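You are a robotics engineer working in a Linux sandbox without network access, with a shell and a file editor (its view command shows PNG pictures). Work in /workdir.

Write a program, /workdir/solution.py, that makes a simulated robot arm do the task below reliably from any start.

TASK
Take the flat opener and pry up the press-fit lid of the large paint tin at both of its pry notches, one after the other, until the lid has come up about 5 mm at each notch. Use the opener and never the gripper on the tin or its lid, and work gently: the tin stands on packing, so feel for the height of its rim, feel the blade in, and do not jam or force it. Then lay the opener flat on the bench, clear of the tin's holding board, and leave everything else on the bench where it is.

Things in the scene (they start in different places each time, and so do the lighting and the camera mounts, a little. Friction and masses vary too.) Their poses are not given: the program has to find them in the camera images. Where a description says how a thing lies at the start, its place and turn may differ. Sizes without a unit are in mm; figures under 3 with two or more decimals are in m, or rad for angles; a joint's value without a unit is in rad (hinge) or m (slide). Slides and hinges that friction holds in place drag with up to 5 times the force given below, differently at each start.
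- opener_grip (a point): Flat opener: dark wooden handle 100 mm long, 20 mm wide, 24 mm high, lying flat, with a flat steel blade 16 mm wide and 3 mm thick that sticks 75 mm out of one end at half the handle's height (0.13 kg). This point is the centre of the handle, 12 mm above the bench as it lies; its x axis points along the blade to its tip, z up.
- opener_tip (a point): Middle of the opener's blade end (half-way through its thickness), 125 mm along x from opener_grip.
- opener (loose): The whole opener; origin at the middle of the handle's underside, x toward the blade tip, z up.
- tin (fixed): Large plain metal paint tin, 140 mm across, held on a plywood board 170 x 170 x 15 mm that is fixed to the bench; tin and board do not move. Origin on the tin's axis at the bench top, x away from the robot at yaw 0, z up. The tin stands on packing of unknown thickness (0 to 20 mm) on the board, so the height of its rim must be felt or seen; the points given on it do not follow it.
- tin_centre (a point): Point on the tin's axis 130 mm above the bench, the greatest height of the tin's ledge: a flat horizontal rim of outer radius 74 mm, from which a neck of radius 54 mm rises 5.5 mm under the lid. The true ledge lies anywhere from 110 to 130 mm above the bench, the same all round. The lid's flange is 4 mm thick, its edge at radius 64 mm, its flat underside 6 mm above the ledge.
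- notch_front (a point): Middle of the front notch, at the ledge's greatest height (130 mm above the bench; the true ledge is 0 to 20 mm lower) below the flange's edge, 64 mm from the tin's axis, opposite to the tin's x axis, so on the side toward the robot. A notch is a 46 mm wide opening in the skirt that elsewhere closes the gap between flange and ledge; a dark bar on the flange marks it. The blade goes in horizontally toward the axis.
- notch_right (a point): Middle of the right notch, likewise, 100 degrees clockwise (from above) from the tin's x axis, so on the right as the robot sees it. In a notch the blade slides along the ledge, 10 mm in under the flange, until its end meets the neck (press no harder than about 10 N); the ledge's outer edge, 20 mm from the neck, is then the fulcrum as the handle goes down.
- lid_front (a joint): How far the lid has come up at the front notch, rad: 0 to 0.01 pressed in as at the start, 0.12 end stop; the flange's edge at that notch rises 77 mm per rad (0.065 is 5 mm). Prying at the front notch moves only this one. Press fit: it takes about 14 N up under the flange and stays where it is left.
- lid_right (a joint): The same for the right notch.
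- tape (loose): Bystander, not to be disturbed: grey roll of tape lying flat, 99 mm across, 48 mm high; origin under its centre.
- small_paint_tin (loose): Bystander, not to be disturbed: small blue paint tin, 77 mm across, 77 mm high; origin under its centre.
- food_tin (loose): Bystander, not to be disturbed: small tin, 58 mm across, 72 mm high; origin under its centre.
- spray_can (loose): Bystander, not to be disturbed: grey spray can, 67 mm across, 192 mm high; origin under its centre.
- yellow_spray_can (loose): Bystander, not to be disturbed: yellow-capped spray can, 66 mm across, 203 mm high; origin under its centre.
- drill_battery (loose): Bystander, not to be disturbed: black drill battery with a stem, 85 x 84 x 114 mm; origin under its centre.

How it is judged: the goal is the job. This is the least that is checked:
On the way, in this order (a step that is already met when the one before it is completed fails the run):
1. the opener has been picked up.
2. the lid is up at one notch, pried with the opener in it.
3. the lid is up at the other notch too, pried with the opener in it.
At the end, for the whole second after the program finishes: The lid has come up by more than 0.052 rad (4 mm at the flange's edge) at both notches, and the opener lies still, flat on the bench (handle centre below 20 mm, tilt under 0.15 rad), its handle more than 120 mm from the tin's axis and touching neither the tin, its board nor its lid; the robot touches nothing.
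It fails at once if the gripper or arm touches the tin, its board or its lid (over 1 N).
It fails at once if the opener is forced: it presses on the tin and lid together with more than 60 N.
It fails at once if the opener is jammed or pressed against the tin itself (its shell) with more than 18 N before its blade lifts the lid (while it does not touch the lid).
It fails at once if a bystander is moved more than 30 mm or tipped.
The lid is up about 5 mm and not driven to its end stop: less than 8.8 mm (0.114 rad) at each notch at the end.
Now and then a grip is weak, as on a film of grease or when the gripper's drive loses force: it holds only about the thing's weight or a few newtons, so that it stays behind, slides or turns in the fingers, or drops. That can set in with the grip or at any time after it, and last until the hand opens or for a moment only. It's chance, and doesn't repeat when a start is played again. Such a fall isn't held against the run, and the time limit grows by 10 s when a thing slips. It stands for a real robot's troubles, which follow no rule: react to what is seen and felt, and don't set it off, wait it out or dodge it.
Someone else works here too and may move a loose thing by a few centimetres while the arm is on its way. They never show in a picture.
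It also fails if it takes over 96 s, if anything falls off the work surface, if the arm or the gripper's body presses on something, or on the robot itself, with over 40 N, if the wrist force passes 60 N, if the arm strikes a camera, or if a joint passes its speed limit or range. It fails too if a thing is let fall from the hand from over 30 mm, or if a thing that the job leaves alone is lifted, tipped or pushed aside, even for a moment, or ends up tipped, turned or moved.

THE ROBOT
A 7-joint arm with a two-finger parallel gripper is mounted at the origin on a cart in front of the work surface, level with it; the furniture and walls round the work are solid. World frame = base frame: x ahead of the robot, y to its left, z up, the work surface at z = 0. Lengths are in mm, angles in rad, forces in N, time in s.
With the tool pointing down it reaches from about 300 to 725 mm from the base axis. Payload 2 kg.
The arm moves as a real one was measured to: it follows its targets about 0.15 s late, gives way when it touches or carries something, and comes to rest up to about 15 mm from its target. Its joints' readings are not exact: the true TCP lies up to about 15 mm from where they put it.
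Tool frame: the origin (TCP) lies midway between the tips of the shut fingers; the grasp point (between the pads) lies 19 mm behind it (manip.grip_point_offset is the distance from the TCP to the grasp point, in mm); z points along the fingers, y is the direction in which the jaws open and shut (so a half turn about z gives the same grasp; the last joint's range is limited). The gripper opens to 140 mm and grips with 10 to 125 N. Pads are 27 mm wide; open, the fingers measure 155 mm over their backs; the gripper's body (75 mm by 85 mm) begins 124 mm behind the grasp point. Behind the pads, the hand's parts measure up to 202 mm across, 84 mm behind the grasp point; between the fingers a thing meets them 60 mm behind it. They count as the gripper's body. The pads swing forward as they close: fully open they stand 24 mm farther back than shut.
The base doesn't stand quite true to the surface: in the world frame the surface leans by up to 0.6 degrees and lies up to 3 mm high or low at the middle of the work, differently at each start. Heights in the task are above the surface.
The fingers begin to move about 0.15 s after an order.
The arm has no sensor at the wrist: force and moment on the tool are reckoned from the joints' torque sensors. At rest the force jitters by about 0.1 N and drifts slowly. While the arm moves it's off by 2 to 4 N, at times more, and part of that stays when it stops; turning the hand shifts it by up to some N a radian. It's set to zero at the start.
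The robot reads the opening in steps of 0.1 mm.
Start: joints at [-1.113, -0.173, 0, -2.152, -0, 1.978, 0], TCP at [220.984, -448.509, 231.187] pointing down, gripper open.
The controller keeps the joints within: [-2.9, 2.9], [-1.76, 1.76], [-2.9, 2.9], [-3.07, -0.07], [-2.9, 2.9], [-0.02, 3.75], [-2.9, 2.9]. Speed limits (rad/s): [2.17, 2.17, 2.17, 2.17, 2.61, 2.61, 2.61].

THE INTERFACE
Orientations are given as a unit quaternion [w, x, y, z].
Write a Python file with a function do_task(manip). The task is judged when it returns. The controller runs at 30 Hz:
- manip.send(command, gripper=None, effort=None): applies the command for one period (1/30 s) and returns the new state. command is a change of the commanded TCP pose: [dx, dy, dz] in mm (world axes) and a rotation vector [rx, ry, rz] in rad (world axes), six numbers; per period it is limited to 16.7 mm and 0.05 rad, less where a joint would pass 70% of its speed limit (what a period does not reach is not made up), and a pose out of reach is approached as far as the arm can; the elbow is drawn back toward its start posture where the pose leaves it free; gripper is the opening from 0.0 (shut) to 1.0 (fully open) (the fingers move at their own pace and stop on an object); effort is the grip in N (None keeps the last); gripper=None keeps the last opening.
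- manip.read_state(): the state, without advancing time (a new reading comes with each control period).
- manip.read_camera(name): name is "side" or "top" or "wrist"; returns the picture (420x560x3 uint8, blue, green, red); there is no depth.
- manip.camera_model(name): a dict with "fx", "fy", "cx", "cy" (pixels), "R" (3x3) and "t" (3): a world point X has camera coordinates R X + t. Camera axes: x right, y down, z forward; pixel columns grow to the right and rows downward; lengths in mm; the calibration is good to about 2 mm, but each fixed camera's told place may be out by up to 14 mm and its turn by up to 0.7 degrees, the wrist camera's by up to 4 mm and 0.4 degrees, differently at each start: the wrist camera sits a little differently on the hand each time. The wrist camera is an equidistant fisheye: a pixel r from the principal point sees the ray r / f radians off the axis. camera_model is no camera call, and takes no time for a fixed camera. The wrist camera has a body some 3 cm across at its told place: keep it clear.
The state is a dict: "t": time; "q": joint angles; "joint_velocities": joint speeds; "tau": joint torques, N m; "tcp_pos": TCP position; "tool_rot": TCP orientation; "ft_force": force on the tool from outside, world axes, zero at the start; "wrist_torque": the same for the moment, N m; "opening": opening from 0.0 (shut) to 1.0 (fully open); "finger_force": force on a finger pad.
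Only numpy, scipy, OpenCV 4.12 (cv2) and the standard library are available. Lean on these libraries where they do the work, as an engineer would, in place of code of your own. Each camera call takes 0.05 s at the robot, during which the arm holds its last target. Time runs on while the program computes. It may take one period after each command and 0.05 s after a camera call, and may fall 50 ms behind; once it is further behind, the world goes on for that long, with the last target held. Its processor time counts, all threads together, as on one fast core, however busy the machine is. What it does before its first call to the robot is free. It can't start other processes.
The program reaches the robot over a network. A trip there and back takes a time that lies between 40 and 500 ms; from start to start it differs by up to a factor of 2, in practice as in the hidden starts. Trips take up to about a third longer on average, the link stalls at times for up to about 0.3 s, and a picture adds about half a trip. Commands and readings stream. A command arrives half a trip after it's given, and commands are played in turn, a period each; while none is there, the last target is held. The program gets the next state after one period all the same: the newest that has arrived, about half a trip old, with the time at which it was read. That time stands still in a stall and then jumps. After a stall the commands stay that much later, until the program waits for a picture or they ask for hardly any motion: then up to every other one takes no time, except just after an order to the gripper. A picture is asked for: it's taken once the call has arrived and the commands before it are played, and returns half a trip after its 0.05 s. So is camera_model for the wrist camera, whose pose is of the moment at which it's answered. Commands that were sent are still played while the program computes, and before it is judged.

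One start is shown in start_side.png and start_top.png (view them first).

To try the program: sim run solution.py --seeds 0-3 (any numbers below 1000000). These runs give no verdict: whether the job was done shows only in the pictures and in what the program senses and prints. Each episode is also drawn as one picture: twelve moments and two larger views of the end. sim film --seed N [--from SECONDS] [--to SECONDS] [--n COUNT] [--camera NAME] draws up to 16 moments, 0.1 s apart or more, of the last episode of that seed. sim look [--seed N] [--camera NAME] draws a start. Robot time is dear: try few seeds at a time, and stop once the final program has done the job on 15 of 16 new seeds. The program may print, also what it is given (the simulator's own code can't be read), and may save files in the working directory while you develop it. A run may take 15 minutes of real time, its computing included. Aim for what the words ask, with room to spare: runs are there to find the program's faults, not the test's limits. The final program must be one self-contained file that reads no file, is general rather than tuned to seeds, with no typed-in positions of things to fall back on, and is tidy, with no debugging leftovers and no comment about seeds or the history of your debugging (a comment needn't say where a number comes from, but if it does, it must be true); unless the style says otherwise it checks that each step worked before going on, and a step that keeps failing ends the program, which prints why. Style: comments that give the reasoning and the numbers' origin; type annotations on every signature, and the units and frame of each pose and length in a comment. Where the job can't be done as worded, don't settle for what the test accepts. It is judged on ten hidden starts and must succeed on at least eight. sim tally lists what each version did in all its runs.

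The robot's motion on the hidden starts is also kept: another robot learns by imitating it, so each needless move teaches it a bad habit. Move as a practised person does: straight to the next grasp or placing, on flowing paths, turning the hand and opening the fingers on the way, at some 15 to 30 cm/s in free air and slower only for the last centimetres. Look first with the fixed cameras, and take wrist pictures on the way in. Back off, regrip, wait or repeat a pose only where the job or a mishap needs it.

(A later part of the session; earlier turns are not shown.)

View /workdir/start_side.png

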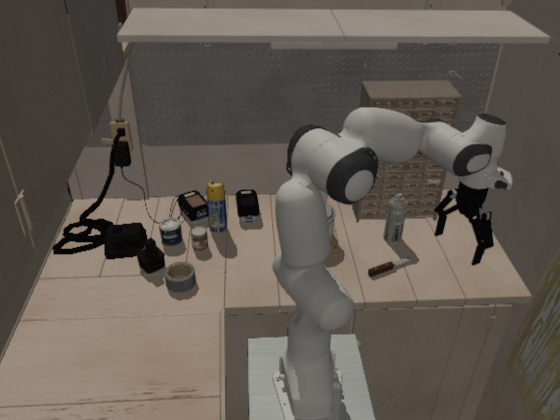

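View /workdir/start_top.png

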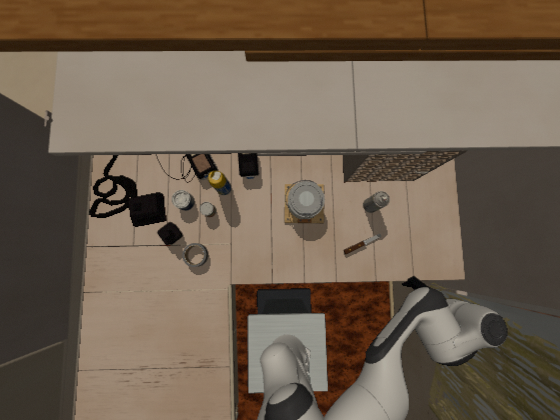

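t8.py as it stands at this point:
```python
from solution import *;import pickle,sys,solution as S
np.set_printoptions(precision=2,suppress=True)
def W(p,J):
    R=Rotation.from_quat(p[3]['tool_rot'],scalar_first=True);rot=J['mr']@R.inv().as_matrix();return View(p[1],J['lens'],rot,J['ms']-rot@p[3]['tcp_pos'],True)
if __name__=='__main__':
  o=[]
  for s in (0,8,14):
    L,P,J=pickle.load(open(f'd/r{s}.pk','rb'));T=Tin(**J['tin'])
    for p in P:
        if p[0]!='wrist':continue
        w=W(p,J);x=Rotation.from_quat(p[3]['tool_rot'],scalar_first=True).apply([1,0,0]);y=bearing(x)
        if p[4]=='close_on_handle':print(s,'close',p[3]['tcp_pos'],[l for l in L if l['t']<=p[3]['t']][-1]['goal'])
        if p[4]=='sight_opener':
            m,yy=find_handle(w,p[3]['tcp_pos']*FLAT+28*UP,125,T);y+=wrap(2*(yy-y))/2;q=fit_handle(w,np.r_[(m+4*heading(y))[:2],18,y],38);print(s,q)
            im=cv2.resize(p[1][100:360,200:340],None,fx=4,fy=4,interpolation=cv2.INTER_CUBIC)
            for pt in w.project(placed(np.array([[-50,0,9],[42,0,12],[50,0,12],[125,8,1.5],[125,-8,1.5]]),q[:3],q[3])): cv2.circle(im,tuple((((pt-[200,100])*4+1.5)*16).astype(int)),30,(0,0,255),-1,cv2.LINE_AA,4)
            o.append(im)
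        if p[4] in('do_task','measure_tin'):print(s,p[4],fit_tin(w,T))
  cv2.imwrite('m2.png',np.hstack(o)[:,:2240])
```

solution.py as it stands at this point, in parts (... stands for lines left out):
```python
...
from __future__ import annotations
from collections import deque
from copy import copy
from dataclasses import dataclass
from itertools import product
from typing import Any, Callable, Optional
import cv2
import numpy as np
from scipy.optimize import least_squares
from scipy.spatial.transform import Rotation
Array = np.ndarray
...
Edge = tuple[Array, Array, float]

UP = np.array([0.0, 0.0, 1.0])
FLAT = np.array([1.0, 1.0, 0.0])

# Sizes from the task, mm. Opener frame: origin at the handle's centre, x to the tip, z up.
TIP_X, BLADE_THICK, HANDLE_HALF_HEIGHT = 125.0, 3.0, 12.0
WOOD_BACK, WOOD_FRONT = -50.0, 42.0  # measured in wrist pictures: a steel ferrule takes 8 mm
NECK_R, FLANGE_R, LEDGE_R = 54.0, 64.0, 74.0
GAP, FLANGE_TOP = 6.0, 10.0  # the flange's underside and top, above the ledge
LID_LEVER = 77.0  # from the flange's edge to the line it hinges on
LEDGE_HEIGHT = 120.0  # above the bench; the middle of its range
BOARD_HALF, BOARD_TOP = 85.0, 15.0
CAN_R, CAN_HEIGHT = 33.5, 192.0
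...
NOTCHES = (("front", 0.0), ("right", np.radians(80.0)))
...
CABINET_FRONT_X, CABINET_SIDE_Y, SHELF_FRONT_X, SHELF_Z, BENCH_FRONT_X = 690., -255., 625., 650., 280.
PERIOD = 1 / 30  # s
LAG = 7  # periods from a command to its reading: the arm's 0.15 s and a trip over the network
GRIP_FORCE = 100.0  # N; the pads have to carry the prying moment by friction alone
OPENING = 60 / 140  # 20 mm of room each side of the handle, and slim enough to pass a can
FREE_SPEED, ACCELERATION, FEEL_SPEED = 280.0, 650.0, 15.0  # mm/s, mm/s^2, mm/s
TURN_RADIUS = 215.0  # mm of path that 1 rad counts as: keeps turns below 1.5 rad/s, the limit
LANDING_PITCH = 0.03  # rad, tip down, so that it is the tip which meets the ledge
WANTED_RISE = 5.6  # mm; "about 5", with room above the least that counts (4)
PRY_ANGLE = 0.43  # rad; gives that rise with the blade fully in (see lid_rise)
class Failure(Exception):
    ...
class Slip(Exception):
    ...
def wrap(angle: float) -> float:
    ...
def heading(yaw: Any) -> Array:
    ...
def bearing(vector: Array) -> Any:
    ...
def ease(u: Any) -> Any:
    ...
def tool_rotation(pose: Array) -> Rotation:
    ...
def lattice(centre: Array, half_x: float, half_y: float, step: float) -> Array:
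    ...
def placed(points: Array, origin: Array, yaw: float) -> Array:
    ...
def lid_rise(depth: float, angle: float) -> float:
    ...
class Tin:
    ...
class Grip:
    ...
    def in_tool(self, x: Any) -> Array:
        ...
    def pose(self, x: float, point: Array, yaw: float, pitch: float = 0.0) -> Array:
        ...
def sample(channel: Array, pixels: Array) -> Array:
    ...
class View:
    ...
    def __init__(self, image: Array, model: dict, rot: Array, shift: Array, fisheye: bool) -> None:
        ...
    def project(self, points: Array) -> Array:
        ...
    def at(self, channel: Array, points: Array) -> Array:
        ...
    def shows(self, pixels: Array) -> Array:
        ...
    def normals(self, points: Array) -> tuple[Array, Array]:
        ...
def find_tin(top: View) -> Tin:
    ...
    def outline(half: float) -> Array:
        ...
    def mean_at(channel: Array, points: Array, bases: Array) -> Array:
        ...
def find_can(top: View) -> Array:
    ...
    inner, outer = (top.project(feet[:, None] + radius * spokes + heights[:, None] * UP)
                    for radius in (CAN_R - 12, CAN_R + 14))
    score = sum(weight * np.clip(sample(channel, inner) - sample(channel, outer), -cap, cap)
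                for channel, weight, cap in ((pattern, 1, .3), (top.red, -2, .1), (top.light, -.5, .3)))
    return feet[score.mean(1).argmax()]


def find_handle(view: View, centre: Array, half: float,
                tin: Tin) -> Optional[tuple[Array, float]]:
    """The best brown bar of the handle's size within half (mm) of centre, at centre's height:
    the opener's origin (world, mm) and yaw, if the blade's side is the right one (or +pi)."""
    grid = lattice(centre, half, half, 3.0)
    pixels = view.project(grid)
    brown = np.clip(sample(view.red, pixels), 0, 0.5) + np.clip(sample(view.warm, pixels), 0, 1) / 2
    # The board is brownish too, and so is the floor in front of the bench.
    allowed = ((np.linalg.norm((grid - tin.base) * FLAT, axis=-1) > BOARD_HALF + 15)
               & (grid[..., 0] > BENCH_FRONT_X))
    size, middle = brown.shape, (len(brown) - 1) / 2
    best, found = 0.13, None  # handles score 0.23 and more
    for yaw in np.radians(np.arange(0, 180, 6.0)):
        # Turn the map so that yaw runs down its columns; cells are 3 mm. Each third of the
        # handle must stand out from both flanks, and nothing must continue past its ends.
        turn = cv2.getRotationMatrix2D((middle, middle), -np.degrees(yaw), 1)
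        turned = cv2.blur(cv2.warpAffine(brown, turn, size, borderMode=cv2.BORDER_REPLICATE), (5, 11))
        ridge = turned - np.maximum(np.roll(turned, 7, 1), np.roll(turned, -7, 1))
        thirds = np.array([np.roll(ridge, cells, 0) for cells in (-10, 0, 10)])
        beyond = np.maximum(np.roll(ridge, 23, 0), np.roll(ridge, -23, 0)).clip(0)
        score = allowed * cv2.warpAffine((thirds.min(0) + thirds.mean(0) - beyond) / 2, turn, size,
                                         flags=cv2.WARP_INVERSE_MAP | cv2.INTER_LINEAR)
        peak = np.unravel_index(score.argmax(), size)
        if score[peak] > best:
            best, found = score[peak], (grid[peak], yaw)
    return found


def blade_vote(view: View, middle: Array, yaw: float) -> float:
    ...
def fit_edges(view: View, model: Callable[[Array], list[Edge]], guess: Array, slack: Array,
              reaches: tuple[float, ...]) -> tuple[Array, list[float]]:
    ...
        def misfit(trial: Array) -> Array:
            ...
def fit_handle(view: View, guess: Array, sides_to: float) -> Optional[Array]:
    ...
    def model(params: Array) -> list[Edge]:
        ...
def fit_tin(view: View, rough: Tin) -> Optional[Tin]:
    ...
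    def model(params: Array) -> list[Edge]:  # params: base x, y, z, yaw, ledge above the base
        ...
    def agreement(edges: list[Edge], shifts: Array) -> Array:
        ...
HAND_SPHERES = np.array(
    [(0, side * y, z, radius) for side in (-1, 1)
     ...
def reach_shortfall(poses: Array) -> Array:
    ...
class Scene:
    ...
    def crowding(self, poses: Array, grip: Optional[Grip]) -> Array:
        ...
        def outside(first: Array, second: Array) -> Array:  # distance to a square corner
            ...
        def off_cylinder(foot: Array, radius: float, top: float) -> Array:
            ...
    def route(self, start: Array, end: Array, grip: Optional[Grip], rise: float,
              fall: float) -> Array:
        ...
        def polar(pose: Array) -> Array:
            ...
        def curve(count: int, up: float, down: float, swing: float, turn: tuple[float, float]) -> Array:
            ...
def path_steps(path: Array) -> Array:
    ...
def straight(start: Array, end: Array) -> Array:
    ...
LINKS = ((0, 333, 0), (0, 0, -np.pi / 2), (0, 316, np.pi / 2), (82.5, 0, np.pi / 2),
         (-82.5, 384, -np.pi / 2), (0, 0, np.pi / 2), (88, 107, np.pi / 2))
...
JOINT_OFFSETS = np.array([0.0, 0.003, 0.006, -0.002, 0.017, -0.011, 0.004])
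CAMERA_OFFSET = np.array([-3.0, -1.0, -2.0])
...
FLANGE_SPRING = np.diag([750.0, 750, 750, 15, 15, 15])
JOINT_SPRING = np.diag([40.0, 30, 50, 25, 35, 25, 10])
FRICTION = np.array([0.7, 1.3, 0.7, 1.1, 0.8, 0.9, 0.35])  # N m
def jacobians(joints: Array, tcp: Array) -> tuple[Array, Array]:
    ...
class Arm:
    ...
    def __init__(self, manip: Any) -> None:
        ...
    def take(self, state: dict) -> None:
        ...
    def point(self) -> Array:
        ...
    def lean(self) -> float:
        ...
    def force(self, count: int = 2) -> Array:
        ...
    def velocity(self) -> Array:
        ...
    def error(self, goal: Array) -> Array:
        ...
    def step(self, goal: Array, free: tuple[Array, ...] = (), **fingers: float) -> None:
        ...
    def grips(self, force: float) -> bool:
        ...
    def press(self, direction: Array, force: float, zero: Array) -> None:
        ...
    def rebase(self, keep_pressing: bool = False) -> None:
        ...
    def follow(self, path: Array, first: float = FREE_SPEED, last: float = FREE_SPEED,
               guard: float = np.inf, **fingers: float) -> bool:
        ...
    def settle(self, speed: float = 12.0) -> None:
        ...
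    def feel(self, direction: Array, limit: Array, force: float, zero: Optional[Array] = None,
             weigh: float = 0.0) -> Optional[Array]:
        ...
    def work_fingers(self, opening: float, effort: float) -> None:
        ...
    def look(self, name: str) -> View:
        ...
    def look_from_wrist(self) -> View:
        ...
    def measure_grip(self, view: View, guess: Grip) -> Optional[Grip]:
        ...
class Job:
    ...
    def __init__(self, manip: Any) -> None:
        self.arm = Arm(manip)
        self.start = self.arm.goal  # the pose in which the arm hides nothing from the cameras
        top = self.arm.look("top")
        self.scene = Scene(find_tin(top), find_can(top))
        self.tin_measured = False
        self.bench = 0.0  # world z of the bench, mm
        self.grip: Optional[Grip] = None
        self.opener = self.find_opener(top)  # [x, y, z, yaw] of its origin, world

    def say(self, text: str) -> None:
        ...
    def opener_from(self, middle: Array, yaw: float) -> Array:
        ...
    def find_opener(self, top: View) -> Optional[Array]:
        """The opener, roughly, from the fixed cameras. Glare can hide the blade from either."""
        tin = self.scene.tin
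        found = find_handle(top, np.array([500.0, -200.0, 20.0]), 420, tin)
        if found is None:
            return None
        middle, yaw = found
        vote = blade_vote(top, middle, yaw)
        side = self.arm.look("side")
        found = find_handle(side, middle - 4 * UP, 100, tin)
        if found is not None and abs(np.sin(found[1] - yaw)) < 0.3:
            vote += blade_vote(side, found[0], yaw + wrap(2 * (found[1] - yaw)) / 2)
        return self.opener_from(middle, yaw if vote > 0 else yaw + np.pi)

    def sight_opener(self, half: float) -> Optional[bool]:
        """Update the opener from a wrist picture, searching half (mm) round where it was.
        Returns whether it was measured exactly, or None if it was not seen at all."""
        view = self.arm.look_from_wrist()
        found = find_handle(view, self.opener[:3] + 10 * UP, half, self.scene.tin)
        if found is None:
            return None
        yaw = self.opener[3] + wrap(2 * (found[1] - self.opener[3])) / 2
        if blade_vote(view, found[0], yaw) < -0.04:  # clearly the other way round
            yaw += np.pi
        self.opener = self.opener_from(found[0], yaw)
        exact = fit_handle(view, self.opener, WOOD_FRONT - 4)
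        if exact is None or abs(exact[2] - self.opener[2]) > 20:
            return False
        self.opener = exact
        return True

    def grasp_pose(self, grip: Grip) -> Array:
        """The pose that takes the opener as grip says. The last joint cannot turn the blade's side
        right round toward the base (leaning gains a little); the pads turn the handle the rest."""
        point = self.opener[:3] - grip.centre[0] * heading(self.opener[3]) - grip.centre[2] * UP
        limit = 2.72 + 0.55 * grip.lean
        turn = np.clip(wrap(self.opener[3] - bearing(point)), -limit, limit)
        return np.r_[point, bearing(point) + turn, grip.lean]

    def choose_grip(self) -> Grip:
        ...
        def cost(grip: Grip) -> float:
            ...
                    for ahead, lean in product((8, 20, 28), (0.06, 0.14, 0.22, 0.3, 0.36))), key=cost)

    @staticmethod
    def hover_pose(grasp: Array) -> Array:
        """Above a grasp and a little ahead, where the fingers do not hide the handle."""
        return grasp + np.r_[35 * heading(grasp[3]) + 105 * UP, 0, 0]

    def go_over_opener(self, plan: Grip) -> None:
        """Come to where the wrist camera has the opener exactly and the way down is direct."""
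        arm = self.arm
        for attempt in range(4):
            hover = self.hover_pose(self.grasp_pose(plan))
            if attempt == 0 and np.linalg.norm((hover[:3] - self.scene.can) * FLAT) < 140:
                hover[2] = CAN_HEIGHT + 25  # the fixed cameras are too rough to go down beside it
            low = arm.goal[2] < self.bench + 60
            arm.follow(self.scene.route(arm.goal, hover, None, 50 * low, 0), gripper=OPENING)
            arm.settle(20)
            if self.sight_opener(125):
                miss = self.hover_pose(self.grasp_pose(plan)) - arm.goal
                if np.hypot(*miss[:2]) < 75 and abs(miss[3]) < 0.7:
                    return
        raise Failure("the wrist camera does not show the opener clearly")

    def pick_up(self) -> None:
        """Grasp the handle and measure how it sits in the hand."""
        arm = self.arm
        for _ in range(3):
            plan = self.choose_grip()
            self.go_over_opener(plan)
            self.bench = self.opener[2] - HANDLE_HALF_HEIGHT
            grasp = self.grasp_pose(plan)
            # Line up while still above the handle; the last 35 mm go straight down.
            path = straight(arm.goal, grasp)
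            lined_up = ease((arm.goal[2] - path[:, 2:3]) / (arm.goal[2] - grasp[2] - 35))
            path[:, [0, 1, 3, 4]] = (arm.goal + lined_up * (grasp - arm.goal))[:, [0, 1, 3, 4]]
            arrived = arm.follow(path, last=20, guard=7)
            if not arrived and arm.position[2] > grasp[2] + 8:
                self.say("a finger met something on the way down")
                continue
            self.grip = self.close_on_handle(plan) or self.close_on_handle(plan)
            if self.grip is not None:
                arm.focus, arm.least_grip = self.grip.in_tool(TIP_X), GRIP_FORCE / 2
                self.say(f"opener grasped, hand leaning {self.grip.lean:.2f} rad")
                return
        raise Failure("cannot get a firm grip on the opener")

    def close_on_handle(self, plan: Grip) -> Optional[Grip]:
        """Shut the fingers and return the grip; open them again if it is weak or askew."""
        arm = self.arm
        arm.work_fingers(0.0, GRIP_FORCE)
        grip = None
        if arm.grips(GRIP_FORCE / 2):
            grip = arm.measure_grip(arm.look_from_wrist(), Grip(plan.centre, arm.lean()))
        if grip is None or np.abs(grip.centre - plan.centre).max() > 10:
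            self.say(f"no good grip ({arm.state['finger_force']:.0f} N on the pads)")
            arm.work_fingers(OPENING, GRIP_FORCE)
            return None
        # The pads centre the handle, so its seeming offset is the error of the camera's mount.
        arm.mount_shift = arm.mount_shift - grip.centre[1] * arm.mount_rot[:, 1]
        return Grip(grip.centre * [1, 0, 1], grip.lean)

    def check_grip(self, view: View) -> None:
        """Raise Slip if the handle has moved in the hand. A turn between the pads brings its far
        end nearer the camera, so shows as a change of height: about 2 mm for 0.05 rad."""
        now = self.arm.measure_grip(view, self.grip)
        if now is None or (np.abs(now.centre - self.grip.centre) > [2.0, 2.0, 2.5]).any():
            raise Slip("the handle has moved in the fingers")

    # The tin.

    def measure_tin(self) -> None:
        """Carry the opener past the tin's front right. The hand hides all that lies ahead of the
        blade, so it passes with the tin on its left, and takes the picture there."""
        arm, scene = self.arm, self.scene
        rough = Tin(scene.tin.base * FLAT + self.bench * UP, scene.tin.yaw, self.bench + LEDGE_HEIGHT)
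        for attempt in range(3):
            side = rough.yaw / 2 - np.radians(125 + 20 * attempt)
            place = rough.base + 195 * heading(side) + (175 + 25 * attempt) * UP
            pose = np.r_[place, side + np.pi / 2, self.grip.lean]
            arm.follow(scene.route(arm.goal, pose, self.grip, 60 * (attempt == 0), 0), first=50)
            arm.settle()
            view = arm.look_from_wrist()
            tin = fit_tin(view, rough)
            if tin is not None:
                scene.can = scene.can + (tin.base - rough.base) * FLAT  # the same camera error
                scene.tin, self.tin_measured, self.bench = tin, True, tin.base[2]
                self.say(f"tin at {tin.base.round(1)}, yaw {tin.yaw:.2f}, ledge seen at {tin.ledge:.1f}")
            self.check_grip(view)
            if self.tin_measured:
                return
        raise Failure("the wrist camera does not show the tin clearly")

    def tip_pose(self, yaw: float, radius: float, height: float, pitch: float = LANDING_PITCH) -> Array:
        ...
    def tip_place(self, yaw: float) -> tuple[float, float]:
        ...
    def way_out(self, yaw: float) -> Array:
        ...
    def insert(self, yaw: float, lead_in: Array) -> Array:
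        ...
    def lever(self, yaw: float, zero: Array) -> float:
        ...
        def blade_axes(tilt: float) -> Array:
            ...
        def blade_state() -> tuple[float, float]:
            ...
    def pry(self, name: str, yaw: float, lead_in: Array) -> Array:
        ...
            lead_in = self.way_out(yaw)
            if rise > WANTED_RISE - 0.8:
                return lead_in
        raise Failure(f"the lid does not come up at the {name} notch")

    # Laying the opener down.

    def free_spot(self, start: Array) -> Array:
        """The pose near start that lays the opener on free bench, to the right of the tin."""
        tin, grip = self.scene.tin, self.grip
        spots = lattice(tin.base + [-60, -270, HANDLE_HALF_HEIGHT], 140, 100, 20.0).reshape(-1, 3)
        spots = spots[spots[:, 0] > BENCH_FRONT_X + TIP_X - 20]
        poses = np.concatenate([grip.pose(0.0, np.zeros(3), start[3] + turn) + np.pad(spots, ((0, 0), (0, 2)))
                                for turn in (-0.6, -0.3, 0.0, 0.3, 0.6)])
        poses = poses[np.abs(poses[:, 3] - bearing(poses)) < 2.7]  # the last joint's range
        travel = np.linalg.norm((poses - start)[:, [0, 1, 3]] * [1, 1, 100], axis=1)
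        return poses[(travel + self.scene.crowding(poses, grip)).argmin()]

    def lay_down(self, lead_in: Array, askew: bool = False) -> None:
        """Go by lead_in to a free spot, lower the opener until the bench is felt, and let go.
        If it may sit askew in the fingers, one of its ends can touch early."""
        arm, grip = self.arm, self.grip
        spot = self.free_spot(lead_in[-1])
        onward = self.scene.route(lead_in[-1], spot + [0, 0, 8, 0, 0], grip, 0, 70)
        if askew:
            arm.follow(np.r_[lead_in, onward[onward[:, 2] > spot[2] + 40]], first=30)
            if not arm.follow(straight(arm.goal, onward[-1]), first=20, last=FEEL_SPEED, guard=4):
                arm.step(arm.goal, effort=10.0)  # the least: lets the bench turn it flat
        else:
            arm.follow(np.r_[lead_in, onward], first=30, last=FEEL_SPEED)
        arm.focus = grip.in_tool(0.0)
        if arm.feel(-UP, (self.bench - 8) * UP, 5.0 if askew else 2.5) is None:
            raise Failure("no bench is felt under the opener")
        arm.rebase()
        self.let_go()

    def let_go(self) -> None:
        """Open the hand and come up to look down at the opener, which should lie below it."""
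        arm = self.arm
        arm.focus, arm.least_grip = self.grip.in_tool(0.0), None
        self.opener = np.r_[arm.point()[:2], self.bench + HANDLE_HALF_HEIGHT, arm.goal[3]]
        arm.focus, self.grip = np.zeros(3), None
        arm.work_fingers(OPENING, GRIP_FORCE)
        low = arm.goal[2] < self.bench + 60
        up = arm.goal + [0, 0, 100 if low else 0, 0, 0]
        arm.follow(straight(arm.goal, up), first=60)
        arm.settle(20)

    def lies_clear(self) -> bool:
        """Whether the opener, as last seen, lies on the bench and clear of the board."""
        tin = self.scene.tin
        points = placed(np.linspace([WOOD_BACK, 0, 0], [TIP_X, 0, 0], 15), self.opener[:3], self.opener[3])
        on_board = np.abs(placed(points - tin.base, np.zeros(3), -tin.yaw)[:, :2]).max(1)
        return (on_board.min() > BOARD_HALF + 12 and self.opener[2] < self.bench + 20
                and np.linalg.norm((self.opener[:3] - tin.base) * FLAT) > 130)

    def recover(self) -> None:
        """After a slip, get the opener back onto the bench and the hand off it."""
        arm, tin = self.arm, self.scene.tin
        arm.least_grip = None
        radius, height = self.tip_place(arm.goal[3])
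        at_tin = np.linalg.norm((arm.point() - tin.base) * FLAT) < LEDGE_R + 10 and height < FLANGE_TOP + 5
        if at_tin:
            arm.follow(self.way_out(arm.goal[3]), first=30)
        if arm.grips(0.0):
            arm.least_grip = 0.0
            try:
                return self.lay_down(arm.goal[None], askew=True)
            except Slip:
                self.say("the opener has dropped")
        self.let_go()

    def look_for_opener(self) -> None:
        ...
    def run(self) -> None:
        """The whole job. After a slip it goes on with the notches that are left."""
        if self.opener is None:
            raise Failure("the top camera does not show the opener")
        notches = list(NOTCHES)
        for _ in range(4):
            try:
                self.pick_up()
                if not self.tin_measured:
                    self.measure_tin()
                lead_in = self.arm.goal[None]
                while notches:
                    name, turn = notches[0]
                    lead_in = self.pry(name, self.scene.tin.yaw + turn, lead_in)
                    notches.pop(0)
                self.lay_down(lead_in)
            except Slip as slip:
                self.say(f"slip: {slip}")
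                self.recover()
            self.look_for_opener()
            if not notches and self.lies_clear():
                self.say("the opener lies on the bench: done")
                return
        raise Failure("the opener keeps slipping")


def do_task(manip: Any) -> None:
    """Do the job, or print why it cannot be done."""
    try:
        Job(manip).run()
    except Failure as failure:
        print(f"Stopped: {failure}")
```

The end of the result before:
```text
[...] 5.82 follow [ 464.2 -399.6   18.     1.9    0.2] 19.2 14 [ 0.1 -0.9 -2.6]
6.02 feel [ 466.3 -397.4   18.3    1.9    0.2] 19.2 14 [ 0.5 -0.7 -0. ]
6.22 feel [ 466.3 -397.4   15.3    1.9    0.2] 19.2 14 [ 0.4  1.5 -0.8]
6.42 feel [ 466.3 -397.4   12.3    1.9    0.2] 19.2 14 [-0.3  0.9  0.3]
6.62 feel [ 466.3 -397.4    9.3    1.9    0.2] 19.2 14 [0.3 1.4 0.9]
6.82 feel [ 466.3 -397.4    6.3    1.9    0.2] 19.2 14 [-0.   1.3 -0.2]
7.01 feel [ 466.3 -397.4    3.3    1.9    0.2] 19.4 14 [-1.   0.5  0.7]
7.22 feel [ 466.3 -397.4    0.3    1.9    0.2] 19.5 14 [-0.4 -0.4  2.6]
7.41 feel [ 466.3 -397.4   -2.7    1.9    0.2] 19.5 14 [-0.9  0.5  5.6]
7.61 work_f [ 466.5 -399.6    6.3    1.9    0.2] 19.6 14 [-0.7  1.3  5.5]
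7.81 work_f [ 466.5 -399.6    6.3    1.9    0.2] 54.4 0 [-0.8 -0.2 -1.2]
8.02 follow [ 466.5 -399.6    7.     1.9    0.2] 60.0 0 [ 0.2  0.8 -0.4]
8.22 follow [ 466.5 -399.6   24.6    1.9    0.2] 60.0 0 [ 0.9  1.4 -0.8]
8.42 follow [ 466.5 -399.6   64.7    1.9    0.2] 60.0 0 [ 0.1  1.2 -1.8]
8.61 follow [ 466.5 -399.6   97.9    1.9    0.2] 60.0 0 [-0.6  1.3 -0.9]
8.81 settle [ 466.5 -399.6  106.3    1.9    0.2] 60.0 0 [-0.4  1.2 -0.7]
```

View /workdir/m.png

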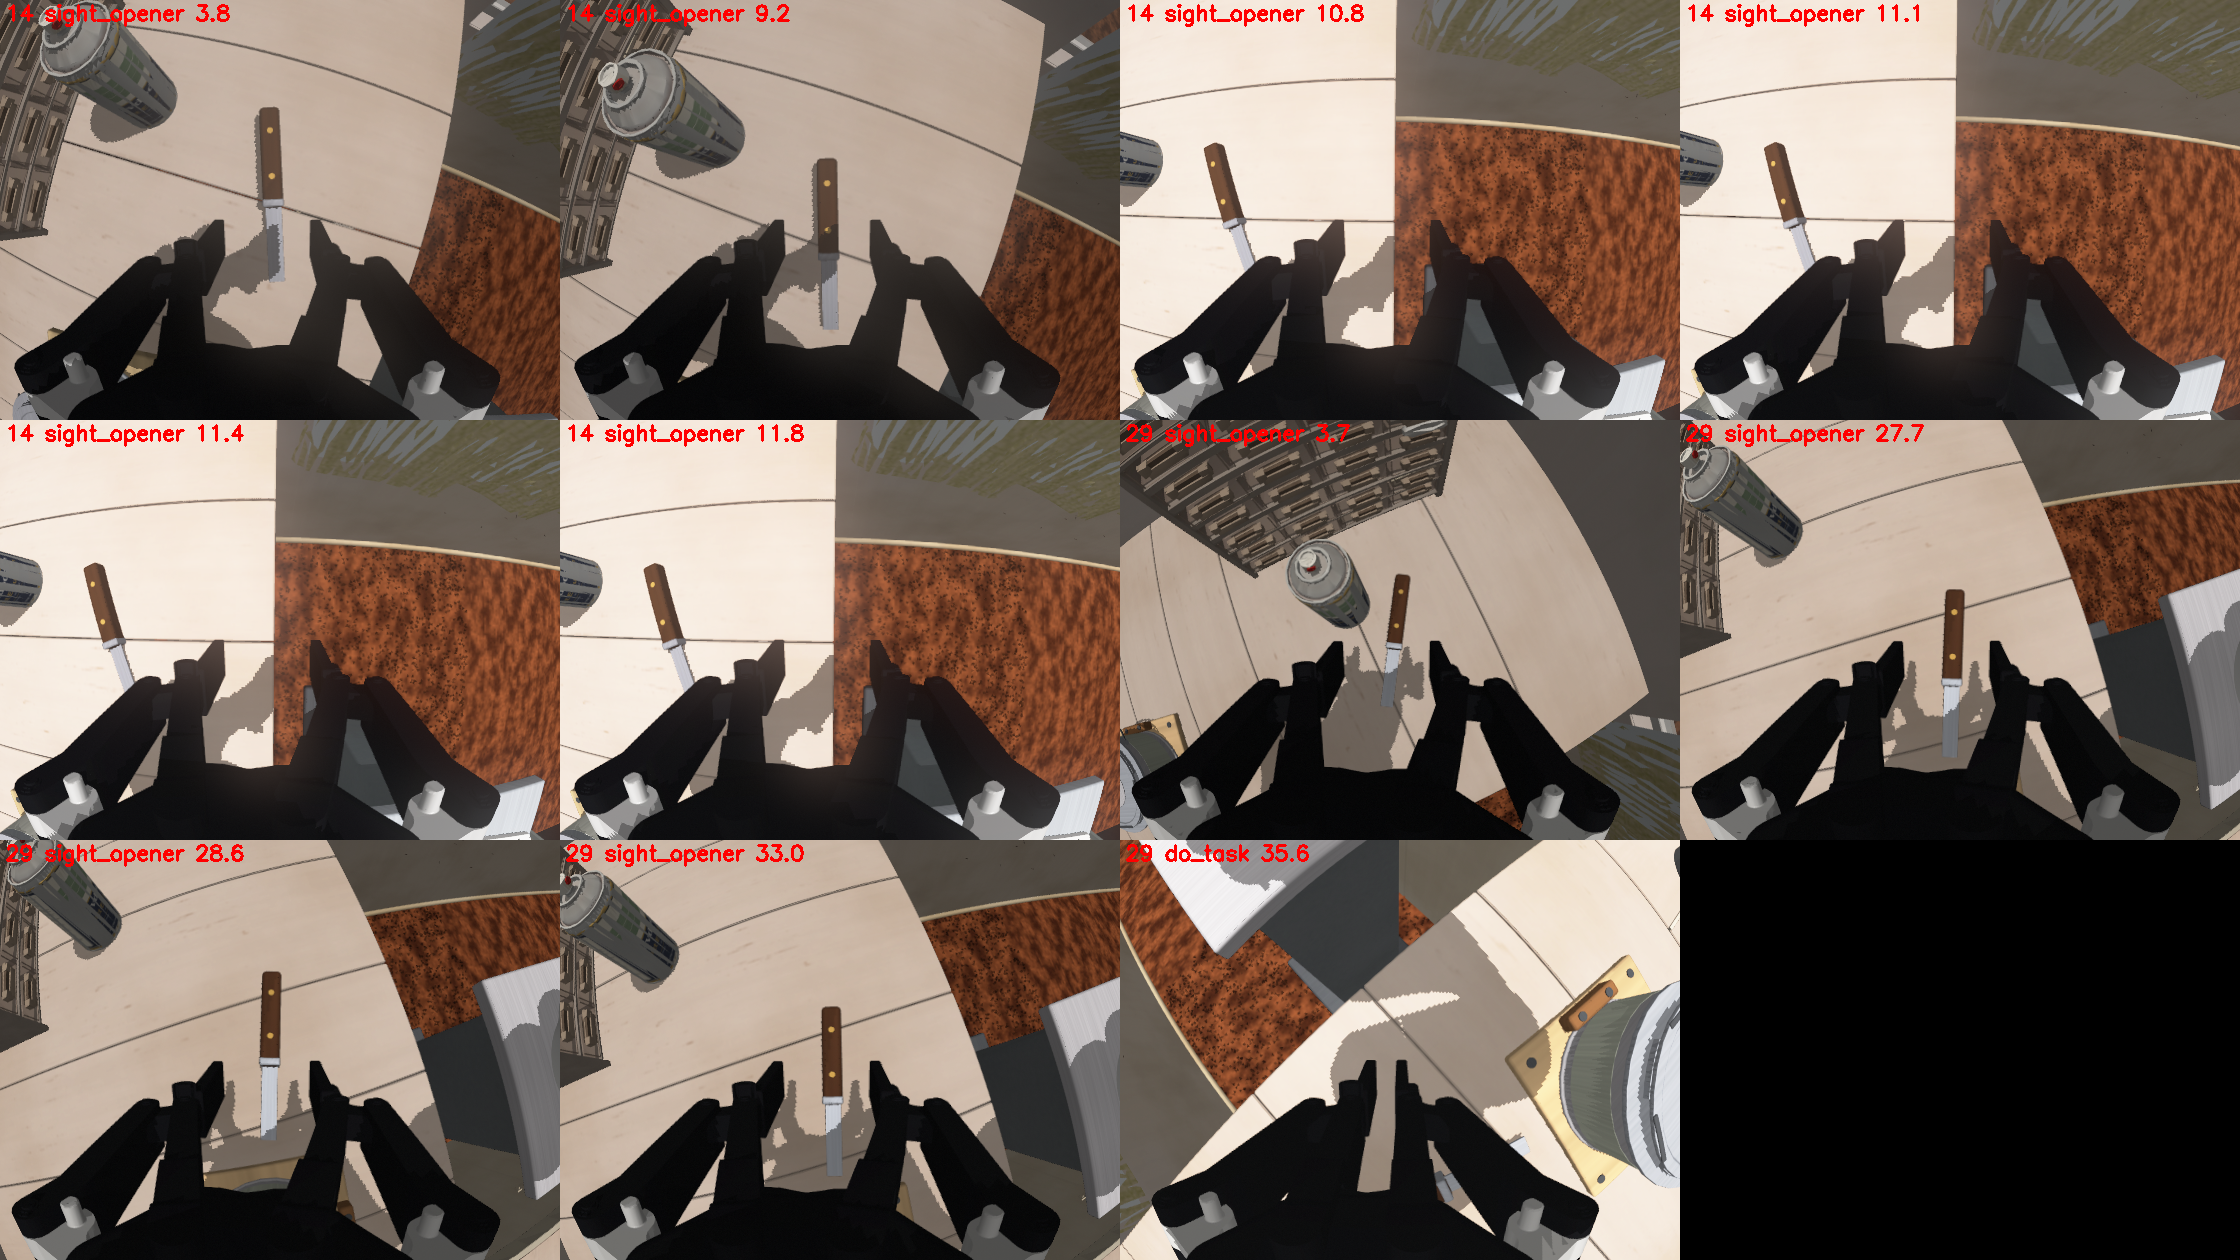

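```bash
cd /workdir; cat > ed.py <<'E'
s=open('solution.py').read()
def rep(a,b):
    global s
    assert a in s,a
    s=s.replace(a,b)
def between(a,b,new):
    global s
    i=s.index(a);j=s.index(b,i);s=s[:i]+new+s[j:]
def save(): open('solution.py','w').write(s)
E
python3 - <<'E'
from ed import *
rep("WOOD_BACK, WOOD_FRONT = -50.0, 42.0  # measured in wrist pictures: a steel ferrule takes 8 mm","WOOD_BACK, WOOD_FRONT = -50.3, 42.3  # as wrist pictures show it: a steel ferrule takes 8 mm")
rep("def find_handle(view: View, centre: Array, half: float,","def find_handle(view: View, centre: Array, radius: float,")
rep("within half (mm) of centre","within radius (mm) of centre")
rep("grid = lattice(centre, half, half, 3.0)","grid = lattice(centre, radius + 85, radius + 85, 3.0)  # room for the handle's surroundings")
rep("& (grid[..., 0] > BENCH_FRONT_X))","& (grid[..., 0] > BENCH_FRONT_X + 40) & (np.linalg.norm(grid - centre, axis=-1) < radius))")
rep("np.array([500.0, -200.0, 20.0]), 420","np.array([500.0, -170.0, 20.0]), 380")
between("    def sight_opener(","    def grasp_pose(",'''    def sight_opener(self, radius: float) -> bool:
        """Update the opener from a wrist picture, searching within radius (mm) of where it was.
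        Returns whether it was seen; opener_exact tells whether its outline fitted too."""
        view = self.arm.look_from_wrist()
        found = find_handle(view, self.opener[:3] + 10 * UP, radius, self.scene.tin)
        self.opener_exact = False
        if found is None:
            return False
        yaw = self.opener[3] + wrap(2 * (found[1] - self.opener[3])) / 2
        if blade_vote(view, found[0], yaw) < -0.04:  # clearly the other way round
            yaw += np.pi
        self.opener = self.opener_from(found[0], yaw)
        exact = fit_handle(view, self.opener, WOOD_FRONT - 4)
        if exact is not None and abs(exact[2] - self.opener[2]) < 20:
            self.opener, self.opener_exact = exact, True
        return True

''')
between("    def go_over_opener(","    def check_grip(",'''    def go_over_opener(self, plan: Grip) -> None:
        """Come to where the wrist camera has the opener exactly and the way down is direct."""
        arm = self.arm
        for attempt in range(5):
            hover = self.hover_pose(self.grasp_pose(plan))
            miss = hover - arm.goal
            low = arm.goal[2] < self.bench + 60
            if self.opener_exact and not low and np.hypot(*miss[:2]) < 75 and abs(miss[3]) < 0.7:
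                return
            if attempt == 0 and np.linalg.norm((hover[:3] - self.scene.can) * FLAT) < 140:
                hover[2] = CAN_HEIGHT + 25  # the fixed cameras are too rough to go down beside it
            arm.follow(self.scene.route(arm.goal, hover, None, 50 * low, 0), gripper=OPENING)
            arm.settle(20)
            self.sight_opener(110 + 30 * attempt)  # the cameras' error, and someone may move it
        raise Failure("the wrist camera does not show the opener clearly")

    def pick_up(self) -> None:
        """Grasp the handle and measure how it sits in the hand."""
        arm = self.arm
        for _ in range(3):
            plan = self.choose_grip()
            self.go_over_opener(plan)
            self.bench, self.opener_exact = self.opener[2] - HANDLE_HALF_HEIGHT, False
            grasp = self.grasp_pose(plan)
            # Line up while still above the handle; the last 35 mm go straight down.
            path = straight(arm.goal, grasp)
            lined_up = ease((arm.goal[2] - path[:, 2:3]) / (arm.goal[2] - grasp[2] - 35))
            path[:, [0, 1, 3, 4]] = (arm.goal + lined_up * (grasp - arm.goal))[:, [0, 1, 3, 4]]
            if not arm.follow(path, last=20, guard=7) and arm.position[2] > grasp[2] + 8:
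                self.say("a finger met something on the way down")
            elif self.close_on_handle(plan):
                return
        raise Failure("cannot get a firm grip on the opener")

    def close_on_handle(self, plan: Grip) -> bool:
        """Shut the fingers on the handle as it lies between them, and measure the grip. If that
        is weak, shut them anew; if it stays bad, leave them open and return False."""
        arm = self.arm
        for _ in range(2):
            arm.work_fingers(0.0, GRIP_FORCE)
            grip = arm.measure_grip(arm.look_from_wrist(), Grip(plan.centre, arm.lean()))
            in_place = grip is not None and np.abs(grip.centre - plan.centre).max() < 10
            if in_place and arm.grips(GRIP_FORCE / 2):
                # The pads centre the handle, so its seeming offset is the camera mount's error.
                arm.mount_shift = arm.mount_shift - grip.centre[1] * arm.mount_rot[:, 1]
                self.grip = Grip(grip.centre * [1, 0, 1], grip.lean)
                arm.focus, arm.least_grip = self.grip.in_tool(TIP_X), GRIP_FORCE / 2
                self.say(f"opener grasped, hand leaning {grip.lean:.2f} rad")
                return True
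            self.say("the grip is weak" if in_place else "the handle is not where it should be")
            arm.work_fingers(OPENING, GRIP_FORCE)
            if not in_place:
                break
        return False

''')
rep("        self.tin_measured = False\n","        self.tin_measured = self.opener_exact = False  # whether by the wrist camera\n")
between("    def free_spot(","    def lies_clear(",'''    def free_spot(self, start: Array) -> Array:
        """The pose near start that lays the opener on free bench, to the right of the tin."""
        tin, grip = self.scene.tin, self.grip
        spots = lattice(np.r_[start[:2], self.bench + HANDLE_HALF_HEIGHT], 160, 300, 20.0).reshape(-1, 3)
        spots = spots[(spots[:, 0] > BENCH_FRONT_X + TIP_X - 20) & (spots[:, 1] < tin.base[1] - 150)]
        poses = np.concatenate([grip.pose(0.0, np.zeros(3), start[3] + turn) + np.pad(spots, ((0, 0), (0, 2)))
                                for turn in (-0.6, -0.3, 0.0, 0.3, 0.6)])
        poses = poses[np.abs(poses[:, 3] - bearing(poses)) < 2.7]  # the last joint's range
        travel = np.linalg.norm((poses - start)[:, [0, 1, 3]] * [1, 1, 100], axis=1)
        return poses[(travel + self.scene.crowding(poses, grip)).argmin()]

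    def set_down(self, lead_in: Array, askew: bool = False) -> None:
        """Go by lead_in to a free spot, lower the opener until the bench is felt, and open the
        hand. If it may sit askew in the fingers, one of its ends can touch early."""
        arm, grip = self.arm, self.grip
        over = self.bench + HANDLE_HALF_HEIGHT - grip.centre[2] + 8  # z at which feeling begins
        if lead_in[-1, 2] > self.bench + 50:  # else it has hardly left the place where it lay
            spot = self.free_spot(lead_in[-1])
            onward = self.scene.route(lead_in[-1], np.r_[spot[:2], over, spot[3:]], grip, 0, 70)
            arm.follow(np.r_[lead_in, onward[onward[:, 2] > over + 30] if askew else onward],
                       first=30, last=FREE_SPEED if askew else FEEL_SPEED)
        if askew:
            below = np.r_[arm.goal[:2], min(over, arm.goal[2]), arm.goal[3], grip.lean]
            if not arm.follow(straight(arm.goal, below), first=20, last=FEEL_SPEED, guard=4):
                arm.step(arm.goal, effort=10.0)  # the least: lets the bench turn it flat
        arm.focus = grip.in_tool(0.0)
        if arm.feel(-UP, (self.bench - 8) * UP, 4.0 if askew else 2.5) is None:
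            raise Failure("no bench is felt under the opener")
        arm.rebase()
        # Handle or finger tips, whichever touched: end at the height of the grasp.
        arm.goal[2] = np.clip(over - 8, arm.goal[2], arm.goal[2] + 3)
        self.open_hand()

    def open_hand(self) -> None:
        """Open the fingers, and note that the opener should lie below them."""
        arm = self.arm
        arm.focus, arm.least_grip = self.grip.in_tool(0.0), None
        self.opener = np.r_[arm.point()[:2], self.bench + HANDLE_HALF_HEIGHT, arm.goal[3]]
        arm.focus, self.grip = np.zeros(3), None
        arm.work_fingers(OPENING, GRIP_FORCE)

''')
between("    def recover(","def do_task(",'''    def recover(self, needed: bool) -> None:
        """After a slip, get the opener back onto the bench. If it is still needed and lies between
        the fingers, grasp it anew right there."""
        arm, tin, grip = self.arm, self.scene.tin, self.grip
        arm.least_grip = None
        tip = arm.point()
        if np.linalg.norm((tip - tin.base) * FLAT) < LEDGE_R + 10 and tip[2] < tin.ledge + FLANGE_TOP + 5:
            arm.follow(self.way_out(arm.goal[3]), first=30)
        try:
            arm.least_grip = 0.0
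            self.set_down(arm.goal[None], askew=True)
        except Slip:
            self.say("the opener is out of the hand")
            self.open_hand()
        else:
            if needed:
                self.close_on_handle(grip)

    def look_for_opener(self) -> None:
        """Rise clear and find the opener: below the hand, or else from the fixed cameras."""
        arm = self.arm
        if arm.goal[2] < self.bench + 60:
            arm.follow(straight(arm.goal, arm.goal + 100 * np.r_[UP, 0, 0]), first=60)
        arm.settle(20)
        if self.sight_opener(220):
            return
        for _ in range(2):
            opener = self.find_opener(arm.look("top"))
            if opener is not None:
                self.opener = opener
                return
            arm.follow(self.scene.route(arm.goal, self.start, None, 60, 0))  # out of their view
            arm.settle(20)
        raise Failure("the opener is nowhere to be seen")

    def run(self) -> None:
        """The whole job. After a slip it goes on with the notches that are left."""
        if self.opener is None:
            raise Failure("the top camera does not show the opener")
        notches = list(NOTCHES)
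        for _ in range(5):
            try:
                if self.grip is None:
                    self.pick_up()
                if not self.tin_measured:
                    self.measure_tin()
                lead_in = self.arm.goal[None]
                while notches:
                    name, turn = notches[0]
                    lead_in = self.pry(name, self.scene.tin.yaw + turn, lead_in)
                    notches.pop(0)
                self.set_down(lead_in)
            except Slip as slip:
                self.say(f"slip: {slip}")
                self.recover(needed=bool(notches))
            if self.grip is None:
                self.look_for_opener()
                if not notches and self.lies_clear():
                    self.say("the opener lies on the bench: done")
                    return
        raise Failure("the opener keeps slipping, or does not come to lie clear of the board")


''')
save()
E
cat > t8.py <<'E'
from solution import *;import pickle,sys,solution as S
np.set_printoptions(precision=2,suppress=True)
def W(p,J):
    st=p[3];tw=jacobians(st['q'],st['tcp_pos'])[0]@JOINT_OFFSETS
    R=Rotation.from_rotvec(tw[3:])*Rotation.from_quat(st['tool_rot'],scalar_first=True);rot=J['mr']@R.inv().as_matrix();return View(p[1],J['lens'],rot,J['ms']-rot@(st['tcp_pos']+tw[:3]),True)
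if __name__=='__main__':
  for s in sys.argv[1].split(','):
    L,P,J=pickle.load(open(f'd/r{s}.pk','rb'));T=Tin(**J['tin']);print(T)
    for p in P:
        if p[4]=='sight_opener':
            w=W(p,J);y=bearing(Rotation.from_quat(p[3]['tool_rot'],scalar_first=True).apply([1,0,0]))
            m,yy=find_handle(w,p[3]['tcp_pos']*FLAT+22*UP,220,T);y+=wrap(2*(yy-y))/2;q=fit_handle(w,np.r_[(m+4*heading(y))[:2],12,y],38);print(s,m,q,blade_vote(w,m,y))
E
python3 t8.py 8,14,29; python3 - <<'E'
import pickle,cv2,numpy as np
P=pickle.load(open('d/r8.pk','rb'))[1];a=[p for p in P if p[4]=='measure_tin'][0][1];b=P[-1][1]
cv2.imwrite('m.png',np.hstack([cv2.resize(a[120:320,350:540],None,fx=5,fy=5,interpolation=cv2.INTER_CUBIC),cv2.resize(b[130:330,400:560],None,fx=5,fy=5,interpolation=cv2.INTER_CUBIC)]))
E
```

View /workdir/m.png

```text
Tin(base=array([588.01, 103.34,   0.55]), yaw=np.float64(0.3254413019706665), ledge=np.float64(116.37278780890878))
8 [ 634.04 -166.48   22.  ] [ 630.74 -169.11   15.02   -2.36] 0.24318258
8 [ 627.46 -175.3    22.  ] [ 622.06 -180.25   13.97   -2.36] 0.23186995
8 [ 628.72 -174.29   22.  ] [ 623.38 -180.2    15.19   -2.36] 0.17669916
8 [ 626.18 -132.22   22.  ] [ 626.18 -126.87   14.34    1.73] 0.22497429
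Tin(base=array([573., -46.,   0.]), yaw=np.float64(0.2181661564992912), ledge=120.0)
14 [ 468.19 -429.51   22.  ] [ 465.59 -425.31   18.23    1.92] 0.17637244
14 [ 475.14 -424.67   22.  ] [ 473.42 -417.2    15.24    1.93] 0.20573351
14 [ 474.27 -421.64   22.  ] [ 475.52 -417.91   14.97    1.94] 0.06910051
14 [ 474.27 -421.65   22.  ] [ 475.01 -418.32   14.86    1.93] 0.07598268
14 [ 473.99 -421.96   22.  ] [ 475.15 -418.2    14.83    1.94] 0.070666224
14 [ 474.25 -422.76   22.  ] [ 475.82 -418.61   14.88    1.93] 0.0709592
Tin(base=array([494.02,  46.55,  -3.62]), yaw=np.float64(-0.10053900253168857), ledge=np.float64(116.94715468673581))
29 [ 574.11 -437.44   22.  ] [ 568.13 -434.95   22.01    2.6 ] 0.25044948
29 [ 424.52 -185.58   22.  ] [ 426.83 -181.31   16.35    1.26] 0.2850344
29 [ 427.67 -189.23   22.  ] [ 428.2  -182.33   17.52    1.26] 0.29570246
29 [ 428.08 -189.3    22.  ] [ 430.47 -183.3    16.73    1.28] 0.28610215
```

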